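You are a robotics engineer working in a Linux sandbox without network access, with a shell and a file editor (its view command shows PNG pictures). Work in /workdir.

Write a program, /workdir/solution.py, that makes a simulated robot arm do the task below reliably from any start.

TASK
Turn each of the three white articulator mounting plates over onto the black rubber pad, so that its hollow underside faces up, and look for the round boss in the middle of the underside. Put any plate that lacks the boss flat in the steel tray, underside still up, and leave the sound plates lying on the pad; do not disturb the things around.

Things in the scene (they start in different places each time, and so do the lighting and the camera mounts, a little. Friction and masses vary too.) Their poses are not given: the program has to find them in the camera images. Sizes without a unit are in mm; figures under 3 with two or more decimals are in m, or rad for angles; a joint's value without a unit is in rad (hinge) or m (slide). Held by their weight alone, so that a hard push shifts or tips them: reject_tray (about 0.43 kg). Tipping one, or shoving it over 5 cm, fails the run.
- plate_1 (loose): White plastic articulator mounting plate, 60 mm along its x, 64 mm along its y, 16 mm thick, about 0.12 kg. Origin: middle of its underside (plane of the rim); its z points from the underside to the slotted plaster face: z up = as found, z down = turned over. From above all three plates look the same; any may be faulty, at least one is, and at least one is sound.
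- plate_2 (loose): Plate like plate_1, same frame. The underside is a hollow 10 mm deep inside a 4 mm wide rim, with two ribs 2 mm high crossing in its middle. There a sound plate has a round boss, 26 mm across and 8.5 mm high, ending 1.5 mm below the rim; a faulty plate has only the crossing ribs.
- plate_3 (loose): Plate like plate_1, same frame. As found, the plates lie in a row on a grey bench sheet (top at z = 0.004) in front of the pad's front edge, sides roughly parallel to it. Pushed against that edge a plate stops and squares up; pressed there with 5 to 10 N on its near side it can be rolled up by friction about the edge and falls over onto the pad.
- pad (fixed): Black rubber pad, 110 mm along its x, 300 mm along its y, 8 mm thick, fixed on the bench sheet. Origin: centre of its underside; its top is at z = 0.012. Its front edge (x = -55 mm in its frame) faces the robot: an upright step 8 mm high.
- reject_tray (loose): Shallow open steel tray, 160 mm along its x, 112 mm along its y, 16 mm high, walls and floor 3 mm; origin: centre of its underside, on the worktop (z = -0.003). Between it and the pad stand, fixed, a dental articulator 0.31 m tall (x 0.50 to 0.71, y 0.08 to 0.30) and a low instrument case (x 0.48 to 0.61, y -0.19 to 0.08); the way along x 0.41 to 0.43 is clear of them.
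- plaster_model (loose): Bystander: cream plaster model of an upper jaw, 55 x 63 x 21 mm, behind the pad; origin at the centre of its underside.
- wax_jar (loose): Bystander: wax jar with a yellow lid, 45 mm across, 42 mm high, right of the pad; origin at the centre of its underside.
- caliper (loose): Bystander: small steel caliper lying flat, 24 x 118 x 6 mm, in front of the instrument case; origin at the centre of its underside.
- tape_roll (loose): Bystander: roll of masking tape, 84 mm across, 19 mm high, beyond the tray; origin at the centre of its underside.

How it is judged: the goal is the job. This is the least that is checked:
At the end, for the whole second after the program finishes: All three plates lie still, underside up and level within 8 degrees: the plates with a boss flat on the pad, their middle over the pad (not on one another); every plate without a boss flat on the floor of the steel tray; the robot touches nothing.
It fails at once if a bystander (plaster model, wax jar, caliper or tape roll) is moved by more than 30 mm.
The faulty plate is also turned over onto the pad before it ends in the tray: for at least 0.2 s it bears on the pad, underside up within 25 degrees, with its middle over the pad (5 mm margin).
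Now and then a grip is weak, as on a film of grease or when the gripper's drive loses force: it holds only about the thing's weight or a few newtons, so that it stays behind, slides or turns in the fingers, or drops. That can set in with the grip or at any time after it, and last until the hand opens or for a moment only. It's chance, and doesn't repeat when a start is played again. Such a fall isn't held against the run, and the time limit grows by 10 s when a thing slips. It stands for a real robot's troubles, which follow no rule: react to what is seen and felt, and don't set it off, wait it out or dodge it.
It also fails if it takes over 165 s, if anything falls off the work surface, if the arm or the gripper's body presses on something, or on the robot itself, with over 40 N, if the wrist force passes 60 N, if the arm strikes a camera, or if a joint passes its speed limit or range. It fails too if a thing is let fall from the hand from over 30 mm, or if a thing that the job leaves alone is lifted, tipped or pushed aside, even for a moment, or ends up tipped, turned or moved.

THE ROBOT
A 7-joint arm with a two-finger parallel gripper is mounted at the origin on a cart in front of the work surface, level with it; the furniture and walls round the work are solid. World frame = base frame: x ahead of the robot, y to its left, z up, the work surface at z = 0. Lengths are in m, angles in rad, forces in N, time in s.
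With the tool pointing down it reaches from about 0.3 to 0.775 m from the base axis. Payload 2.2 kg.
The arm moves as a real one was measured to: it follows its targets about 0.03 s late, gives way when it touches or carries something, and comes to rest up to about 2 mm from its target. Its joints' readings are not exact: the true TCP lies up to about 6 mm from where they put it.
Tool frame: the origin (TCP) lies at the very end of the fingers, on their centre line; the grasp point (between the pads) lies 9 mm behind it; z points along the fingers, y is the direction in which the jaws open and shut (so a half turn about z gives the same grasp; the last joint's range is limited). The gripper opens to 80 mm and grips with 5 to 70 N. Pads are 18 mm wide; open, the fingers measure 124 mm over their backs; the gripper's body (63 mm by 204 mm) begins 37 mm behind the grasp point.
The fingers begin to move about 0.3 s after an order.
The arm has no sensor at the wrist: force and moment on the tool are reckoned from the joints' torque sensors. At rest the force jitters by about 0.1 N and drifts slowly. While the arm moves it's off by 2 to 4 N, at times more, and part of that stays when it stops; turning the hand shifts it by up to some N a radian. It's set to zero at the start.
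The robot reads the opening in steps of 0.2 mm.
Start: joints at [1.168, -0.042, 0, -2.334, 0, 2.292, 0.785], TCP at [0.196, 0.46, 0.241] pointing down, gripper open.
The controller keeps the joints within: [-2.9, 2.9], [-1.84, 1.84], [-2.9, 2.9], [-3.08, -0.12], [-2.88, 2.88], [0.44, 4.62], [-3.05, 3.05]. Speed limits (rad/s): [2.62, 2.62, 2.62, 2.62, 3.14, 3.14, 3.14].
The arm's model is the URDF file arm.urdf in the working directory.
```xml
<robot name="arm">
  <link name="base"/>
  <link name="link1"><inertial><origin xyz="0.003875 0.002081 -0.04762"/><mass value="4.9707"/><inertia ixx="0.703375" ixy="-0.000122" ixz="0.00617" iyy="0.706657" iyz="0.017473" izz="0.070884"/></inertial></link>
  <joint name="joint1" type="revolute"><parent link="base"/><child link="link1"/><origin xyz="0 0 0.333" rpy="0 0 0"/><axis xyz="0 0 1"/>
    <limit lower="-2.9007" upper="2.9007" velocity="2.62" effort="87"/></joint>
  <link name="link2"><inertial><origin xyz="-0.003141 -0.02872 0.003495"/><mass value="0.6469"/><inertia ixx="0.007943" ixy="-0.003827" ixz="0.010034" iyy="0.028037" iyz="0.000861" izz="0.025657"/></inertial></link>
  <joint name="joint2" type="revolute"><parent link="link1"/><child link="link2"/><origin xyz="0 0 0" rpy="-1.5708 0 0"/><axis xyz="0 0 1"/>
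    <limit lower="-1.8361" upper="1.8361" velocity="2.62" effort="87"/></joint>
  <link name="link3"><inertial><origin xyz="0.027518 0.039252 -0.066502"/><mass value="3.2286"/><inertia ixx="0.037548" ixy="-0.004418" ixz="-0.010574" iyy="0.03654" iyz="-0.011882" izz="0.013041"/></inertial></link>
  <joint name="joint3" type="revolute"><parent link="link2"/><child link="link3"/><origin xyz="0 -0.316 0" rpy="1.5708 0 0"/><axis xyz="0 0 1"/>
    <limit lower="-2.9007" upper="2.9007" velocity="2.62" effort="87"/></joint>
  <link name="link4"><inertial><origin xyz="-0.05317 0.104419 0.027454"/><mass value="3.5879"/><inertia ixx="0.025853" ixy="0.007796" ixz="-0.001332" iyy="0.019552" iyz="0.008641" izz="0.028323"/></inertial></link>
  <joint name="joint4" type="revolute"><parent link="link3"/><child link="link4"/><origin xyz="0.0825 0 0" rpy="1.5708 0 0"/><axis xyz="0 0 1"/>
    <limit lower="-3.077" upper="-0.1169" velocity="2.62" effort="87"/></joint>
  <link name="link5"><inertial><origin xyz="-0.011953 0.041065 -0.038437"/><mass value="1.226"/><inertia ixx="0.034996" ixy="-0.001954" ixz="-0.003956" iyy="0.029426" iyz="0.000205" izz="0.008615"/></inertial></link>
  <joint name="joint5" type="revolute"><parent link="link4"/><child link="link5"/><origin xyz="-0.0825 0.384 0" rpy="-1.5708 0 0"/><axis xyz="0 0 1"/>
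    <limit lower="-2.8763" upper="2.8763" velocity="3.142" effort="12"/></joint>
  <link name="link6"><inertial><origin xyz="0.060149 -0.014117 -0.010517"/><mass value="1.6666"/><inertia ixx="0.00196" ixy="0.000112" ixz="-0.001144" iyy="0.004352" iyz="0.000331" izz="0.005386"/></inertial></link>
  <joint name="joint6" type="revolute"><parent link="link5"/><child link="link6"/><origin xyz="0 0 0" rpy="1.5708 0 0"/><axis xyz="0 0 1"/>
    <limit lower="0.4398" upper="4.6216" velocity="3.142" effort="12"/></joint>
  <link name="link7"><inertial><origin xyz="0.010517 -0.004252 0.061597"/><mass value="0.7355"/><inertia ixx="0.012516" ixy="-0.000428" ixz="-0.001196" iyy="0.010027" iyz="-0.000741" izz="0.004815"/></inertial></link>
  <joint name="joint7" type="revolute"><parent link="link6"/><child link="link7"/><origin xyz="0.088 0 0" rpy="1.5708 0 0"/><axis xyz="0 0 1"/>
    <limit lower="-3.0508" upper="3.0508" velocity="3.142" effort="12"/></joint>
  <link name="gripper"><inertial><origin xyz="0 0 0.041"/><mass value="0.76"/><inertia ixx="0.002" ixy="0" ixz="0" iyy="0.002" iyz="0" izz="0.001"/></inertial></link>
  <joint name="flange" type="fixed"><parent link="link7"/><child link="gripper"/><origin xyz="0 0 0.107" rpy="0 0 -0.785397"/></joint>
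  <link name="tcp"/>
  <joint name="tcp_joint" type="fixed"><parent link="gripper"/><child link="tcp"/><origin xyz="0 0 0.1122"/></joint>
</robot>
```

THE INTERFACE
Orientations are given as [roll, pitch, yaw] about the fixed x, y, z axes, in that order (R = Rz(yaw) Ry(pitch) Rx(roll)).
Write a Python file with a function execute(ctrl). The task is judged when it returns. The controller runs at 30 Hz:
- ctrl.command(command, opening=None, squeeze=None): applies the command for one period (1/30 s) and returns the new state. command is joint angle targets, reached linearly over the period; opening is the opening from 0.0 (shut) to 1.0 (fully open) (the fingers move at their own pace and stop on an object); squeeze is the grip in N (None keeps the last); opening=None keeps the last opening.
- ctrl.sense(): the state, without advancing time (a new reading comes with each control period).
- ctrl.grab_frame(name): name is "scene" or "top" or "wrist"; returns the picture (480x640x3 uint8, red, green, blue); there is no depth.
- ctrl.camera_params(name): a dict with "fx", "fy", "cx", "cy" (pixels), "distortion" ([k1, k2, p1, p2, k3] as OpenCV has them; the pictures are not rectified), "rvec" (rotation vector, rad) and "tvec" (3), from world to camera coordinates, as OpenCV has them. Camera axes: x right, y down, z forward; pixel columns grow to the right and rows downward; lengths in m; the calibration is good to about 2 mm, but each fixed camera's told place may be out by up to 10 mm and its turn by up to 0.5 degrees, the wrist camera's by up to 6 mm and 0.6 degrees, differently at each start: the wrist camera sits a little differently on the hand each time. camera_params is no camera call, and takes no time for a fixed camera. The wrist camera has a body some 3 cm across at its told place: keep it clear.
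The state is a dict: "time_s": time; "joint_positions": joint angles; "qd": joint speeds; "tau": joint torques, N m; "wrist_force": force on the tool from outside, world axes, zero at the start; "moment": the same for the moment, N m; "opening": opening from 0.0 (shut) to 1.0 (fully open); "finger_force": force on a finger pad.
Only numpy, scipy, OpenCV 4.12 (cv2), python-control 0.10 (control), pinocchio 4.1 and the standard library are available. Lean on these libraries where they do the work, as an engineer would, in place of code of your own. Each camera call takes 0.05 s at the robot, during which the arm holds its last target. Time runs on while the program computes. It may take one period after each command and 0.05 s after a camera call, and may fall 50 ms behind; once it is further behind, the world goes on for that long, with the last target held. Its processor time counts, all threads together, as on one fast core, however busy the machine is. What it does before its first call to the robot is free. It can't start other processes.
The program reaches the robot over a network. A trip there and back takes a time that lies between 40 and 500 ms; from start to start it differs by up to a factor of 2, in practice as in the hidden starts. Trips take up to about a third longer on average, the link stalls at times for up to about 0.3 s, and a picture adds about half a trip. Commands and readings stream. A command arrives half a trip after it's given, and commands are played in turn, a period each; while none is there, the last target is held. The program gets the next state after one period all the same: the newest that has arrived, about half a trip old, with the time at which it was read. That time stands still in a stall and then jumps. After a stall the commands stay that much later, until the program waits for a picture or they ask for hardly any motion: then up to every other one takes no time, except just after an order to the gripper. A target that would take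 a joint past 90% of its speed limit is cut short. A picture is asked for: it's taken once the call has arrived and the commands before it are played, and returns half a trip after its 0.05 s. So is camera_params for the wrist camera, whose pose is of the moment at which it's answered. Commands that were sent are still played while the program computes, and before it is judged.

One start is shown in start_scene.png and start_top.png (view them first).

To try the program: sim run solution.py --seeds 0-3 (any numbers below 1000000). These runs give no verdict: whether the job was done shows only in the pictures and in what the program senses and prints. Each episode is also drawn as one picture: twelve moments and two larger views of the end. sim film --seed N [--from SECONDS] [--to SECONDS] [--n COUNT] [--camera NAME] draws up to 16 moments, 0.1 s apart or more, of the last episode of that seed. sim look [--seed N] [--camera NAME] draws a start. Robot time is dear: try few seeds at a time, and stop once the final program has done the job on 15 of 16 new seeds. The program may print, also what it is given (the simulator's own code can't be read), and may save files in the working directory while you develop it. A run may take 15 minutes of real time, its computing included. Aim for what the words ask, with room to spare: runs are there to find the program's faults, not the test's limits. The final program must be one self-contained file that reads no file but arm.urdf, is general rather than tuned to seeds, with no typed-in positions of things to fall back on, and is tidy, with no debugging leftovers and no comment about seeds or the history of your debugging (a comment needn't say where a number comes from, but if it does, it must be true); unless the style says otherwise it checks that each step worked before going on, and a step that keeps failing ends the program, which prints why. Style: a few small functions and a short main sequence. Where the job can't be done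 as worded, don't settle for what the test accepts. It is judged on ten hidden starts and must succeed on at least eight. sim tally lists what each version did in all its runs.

View /workdir/start_scene.png

View /workdir/start_top.png

```bash
cd /workdir; ls -la; sim --help; sim run --help; sim film --help; sim look --help; nproc; python3 -V
```

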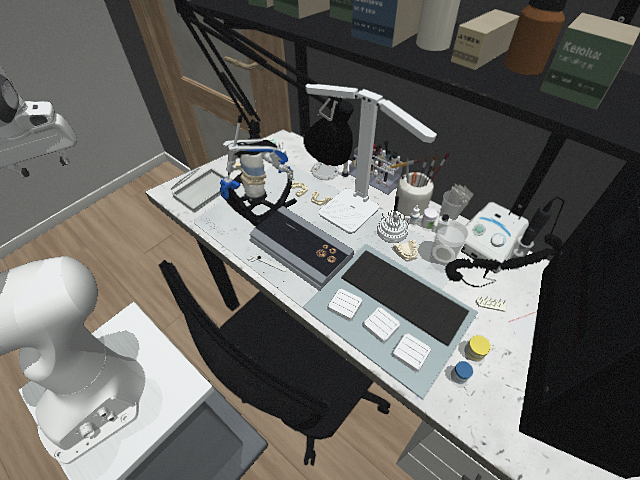

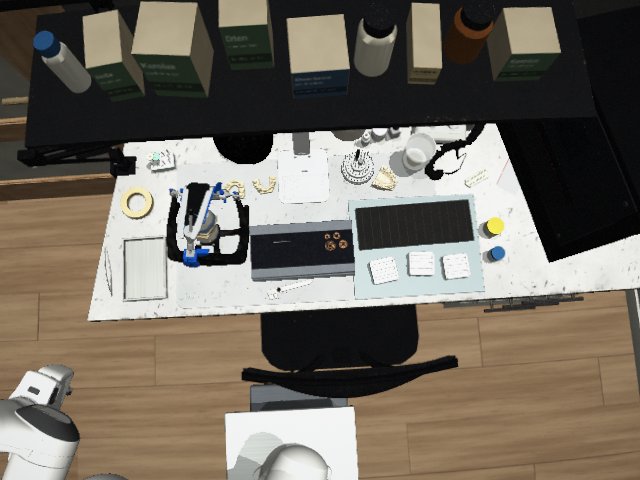

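```text
total 984
drwxr-xr-x  3 agent agent   4096 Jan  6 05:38 .
drwxr-xr-x 23 root  root    4096 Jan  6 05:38 ..
-rw-r--r--  1 agent agent   3568 Jan  1  1970 arm.urdf
drwxr-xr-x  2 agent agent   4096 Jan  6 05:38 pics
-rw-r--r--  1 agent agent 582336 Jan  1  1970 start_scene.png
-rw-r--r--  1 agent agent 404787 Jan  1  1970 start_top.png
usage: sim [-h] {run,look,film,tally} ...

positional arguments:
  {run,look,film,tally}

options:
  -h, --help            show this help message and exit
usage: sim run [-h] [--seeds SEEDS] [--film] program

positional arguments:
  program

options:
  -h, --help     show this help message and exit
  --seeds SEEDS
  --film
usage: sim film [-h] [--seed SEED] [--from START] [--to STOP] [--n N]
                [--camera CAMERA]

options:
  -h, --help       show this help message and exit
  --seed SEED
  --from START
  --to STOP
  --n N
  --camera CAMERA
usage: sim look [-h] [--seed SEED] [--camera CAMERA]

options:
  -h, --help       show this help message and exit
  --seed SEED
  --camera CAMERA
4
Python 3.13.15
```

```bash
cd /workdir; mkdir -p dev; cat > dev/probe.py <<'E'
import numpy as np, cv2, pickle, time
def execute(ctrl):
    s=ctrl.sense(); print(s)
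    d={}
    for n in ("scene","top","wrist"):
        im=ctrl.grab_frame(n); p=ctrl.camera_params(n); print(n,p,ctrl.sense()['time_s'])
        R=cv2.Rodrigues(np.array(p['rvec'],float))[0]; print(' pos',-R.T@np.array(p['tvec']),'\n',R.T)
        d[n]=(im,p)
    d['s']=ctrl.sense()
    pickle.dump(d,open('/workdir/dev/start_%d.pkl'%int(time.time()*1000),'wb'))
E
sim run dev/probe.py --seeds 0-0; ls dev pics; sim look --seed 1 --camera wrist
```

```text
seed 0: ran (3.84 s)
  peaks (forces smoothed over 0.04 s; joint_speed as a share of its limit): {'wrist_N': 0.04, 'joint_speed': 0.0}
  printed:
    {'time_s': 0.0, 'joint_positions': array([ 1.16789696e+00, -4.27659391e-02,  1.05641394e-04, -2.33613539e+00,
           -6.62752539e-06,  2.29225496e+00,  7.85405620e-01]), 'qd': array([-1.91659816e-03, -1.42280735e-03, -1.53134640e-03,  4.61282239e-04,
            1.39831284e-03,  3.17741515e-03, -2.25942151e-05]), 'tau': array([-6.47378921e-03, -2.68323262e+01, -3.42538867e-02,  2.14098234e+01,
            4.74086829e-01,  2.49726670e+00, -6.99725095e-02]), 'wrist_force': array([0., 0., 0.]), 'moment': array([-0.00189183, -0.0012237 , -0.00284561]), 'finger_force': 0.0, 'opening': 0.9997267080745342}
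    scene {'fx': 350.49705633231747, 'fy': 350.49705633231747, 'cx': 322.66855788446634, 'cy': 241.54607493621884, 'distortion': array([-0.05727624,  0.        ,  0.        ,  0.        ,  0.        ]), 'rvec': array([ 2.24460671, -1.06599543,  0.34991174]), 'tvec': array([-0.44082955,  0.31412966,  0.74343592])} 0.4917
     pos [ 0.11723492 -0.50135588  0.76197334] 
     [[ 0.63883341 -0.60411906  0.47637385]
     [-0.7689165  -0.48069154  0.4215484 ]
     [-0.02567654 -0.63559092 -0.77159893]]
    top {'fx': 529.2154229393061, 'fy': 529.2154229393061, 'cx': 316.61770584784506, 'cy': 235.3873862519401, 'distortion': array([-0.10370025,  0.        ,  0.        ,  0.        ,  0.        ]), 'rvec': array([ 2.10473452, -2.11987309,  0.22226964]), 'tvec': array([-0.07071764,  0.59087982,  1.22864717])} 1.1833
     pos [ 0.32360722 -0.07211772  1.32430782] 
     [[-7.24133546e-03 -9.78374000e-01  2.06716904e-01]
     [-9.99973526e-01  6.93737344e-03 -2.19526288e-03]
     [ 7.13715763e-04 -2.06727329e-01 -9.78398335e-01]]
    wrist {'fx': 333.3081961565948, 'fy': 333.3081961565948, 'cx': 319.76978029731197, 'cy': 240.66327680446742, 'distortion': array([-0.02080372,  0.        ,  0.        ,  0.        ,  0.        ]), 'rvec': array([-2.75007958,  0.56083075,  0.09635971]), 'tvec': array([-0.00282914,  0.42752524,  0.50523085])} 2.3167
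     pos [0.22644088 0.52484389 0.33362774] 
     [[ 9.20142434e-01 -3.69135419e-01 -1.30678782e-01]
     [-3.91583836e-01 -8.67414494e-01 -3.07008461e-01]
     [-2.49730475e-05  3.33663211e-01 -9.42692347e-01]]
1 run
dev:
probe.py
start_1799215240412.pkl

pics:
picture: /workdir/pics/look_1.png
```

View /workdir/pics/look_1.png

```bash
cd /workdir; python3 -c "
import cv2
a=cv2.imread('start_scene.png');b=cv2.imread('start_top.png')
cv2.imwrite('dev/a.png',cv2.resize(a[60:440,130:600],None,fx=3,fy=3,interpolation=cv2.INTER_CUBIC))
cv2.imwrite('dev/b.png',cv2.resize(b[110:340,80:560],None,fx=3,fy=3,interpolation=cv2.INTER_CUBIC))"; ls pics
```

View /workdir/dev/a.png

View /workdir/dev/b.png

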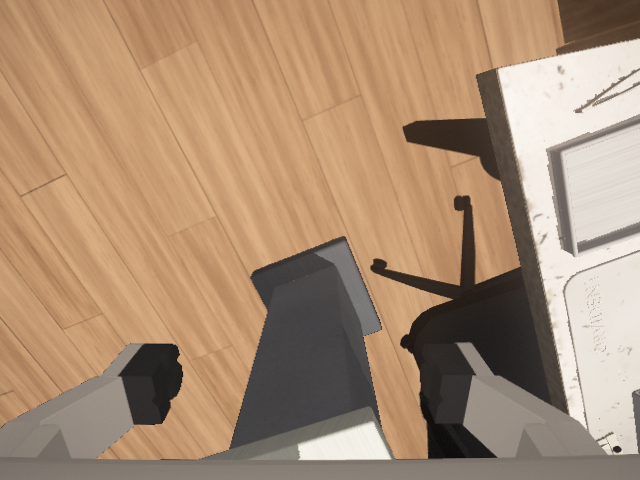

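```text
look_1.png
```

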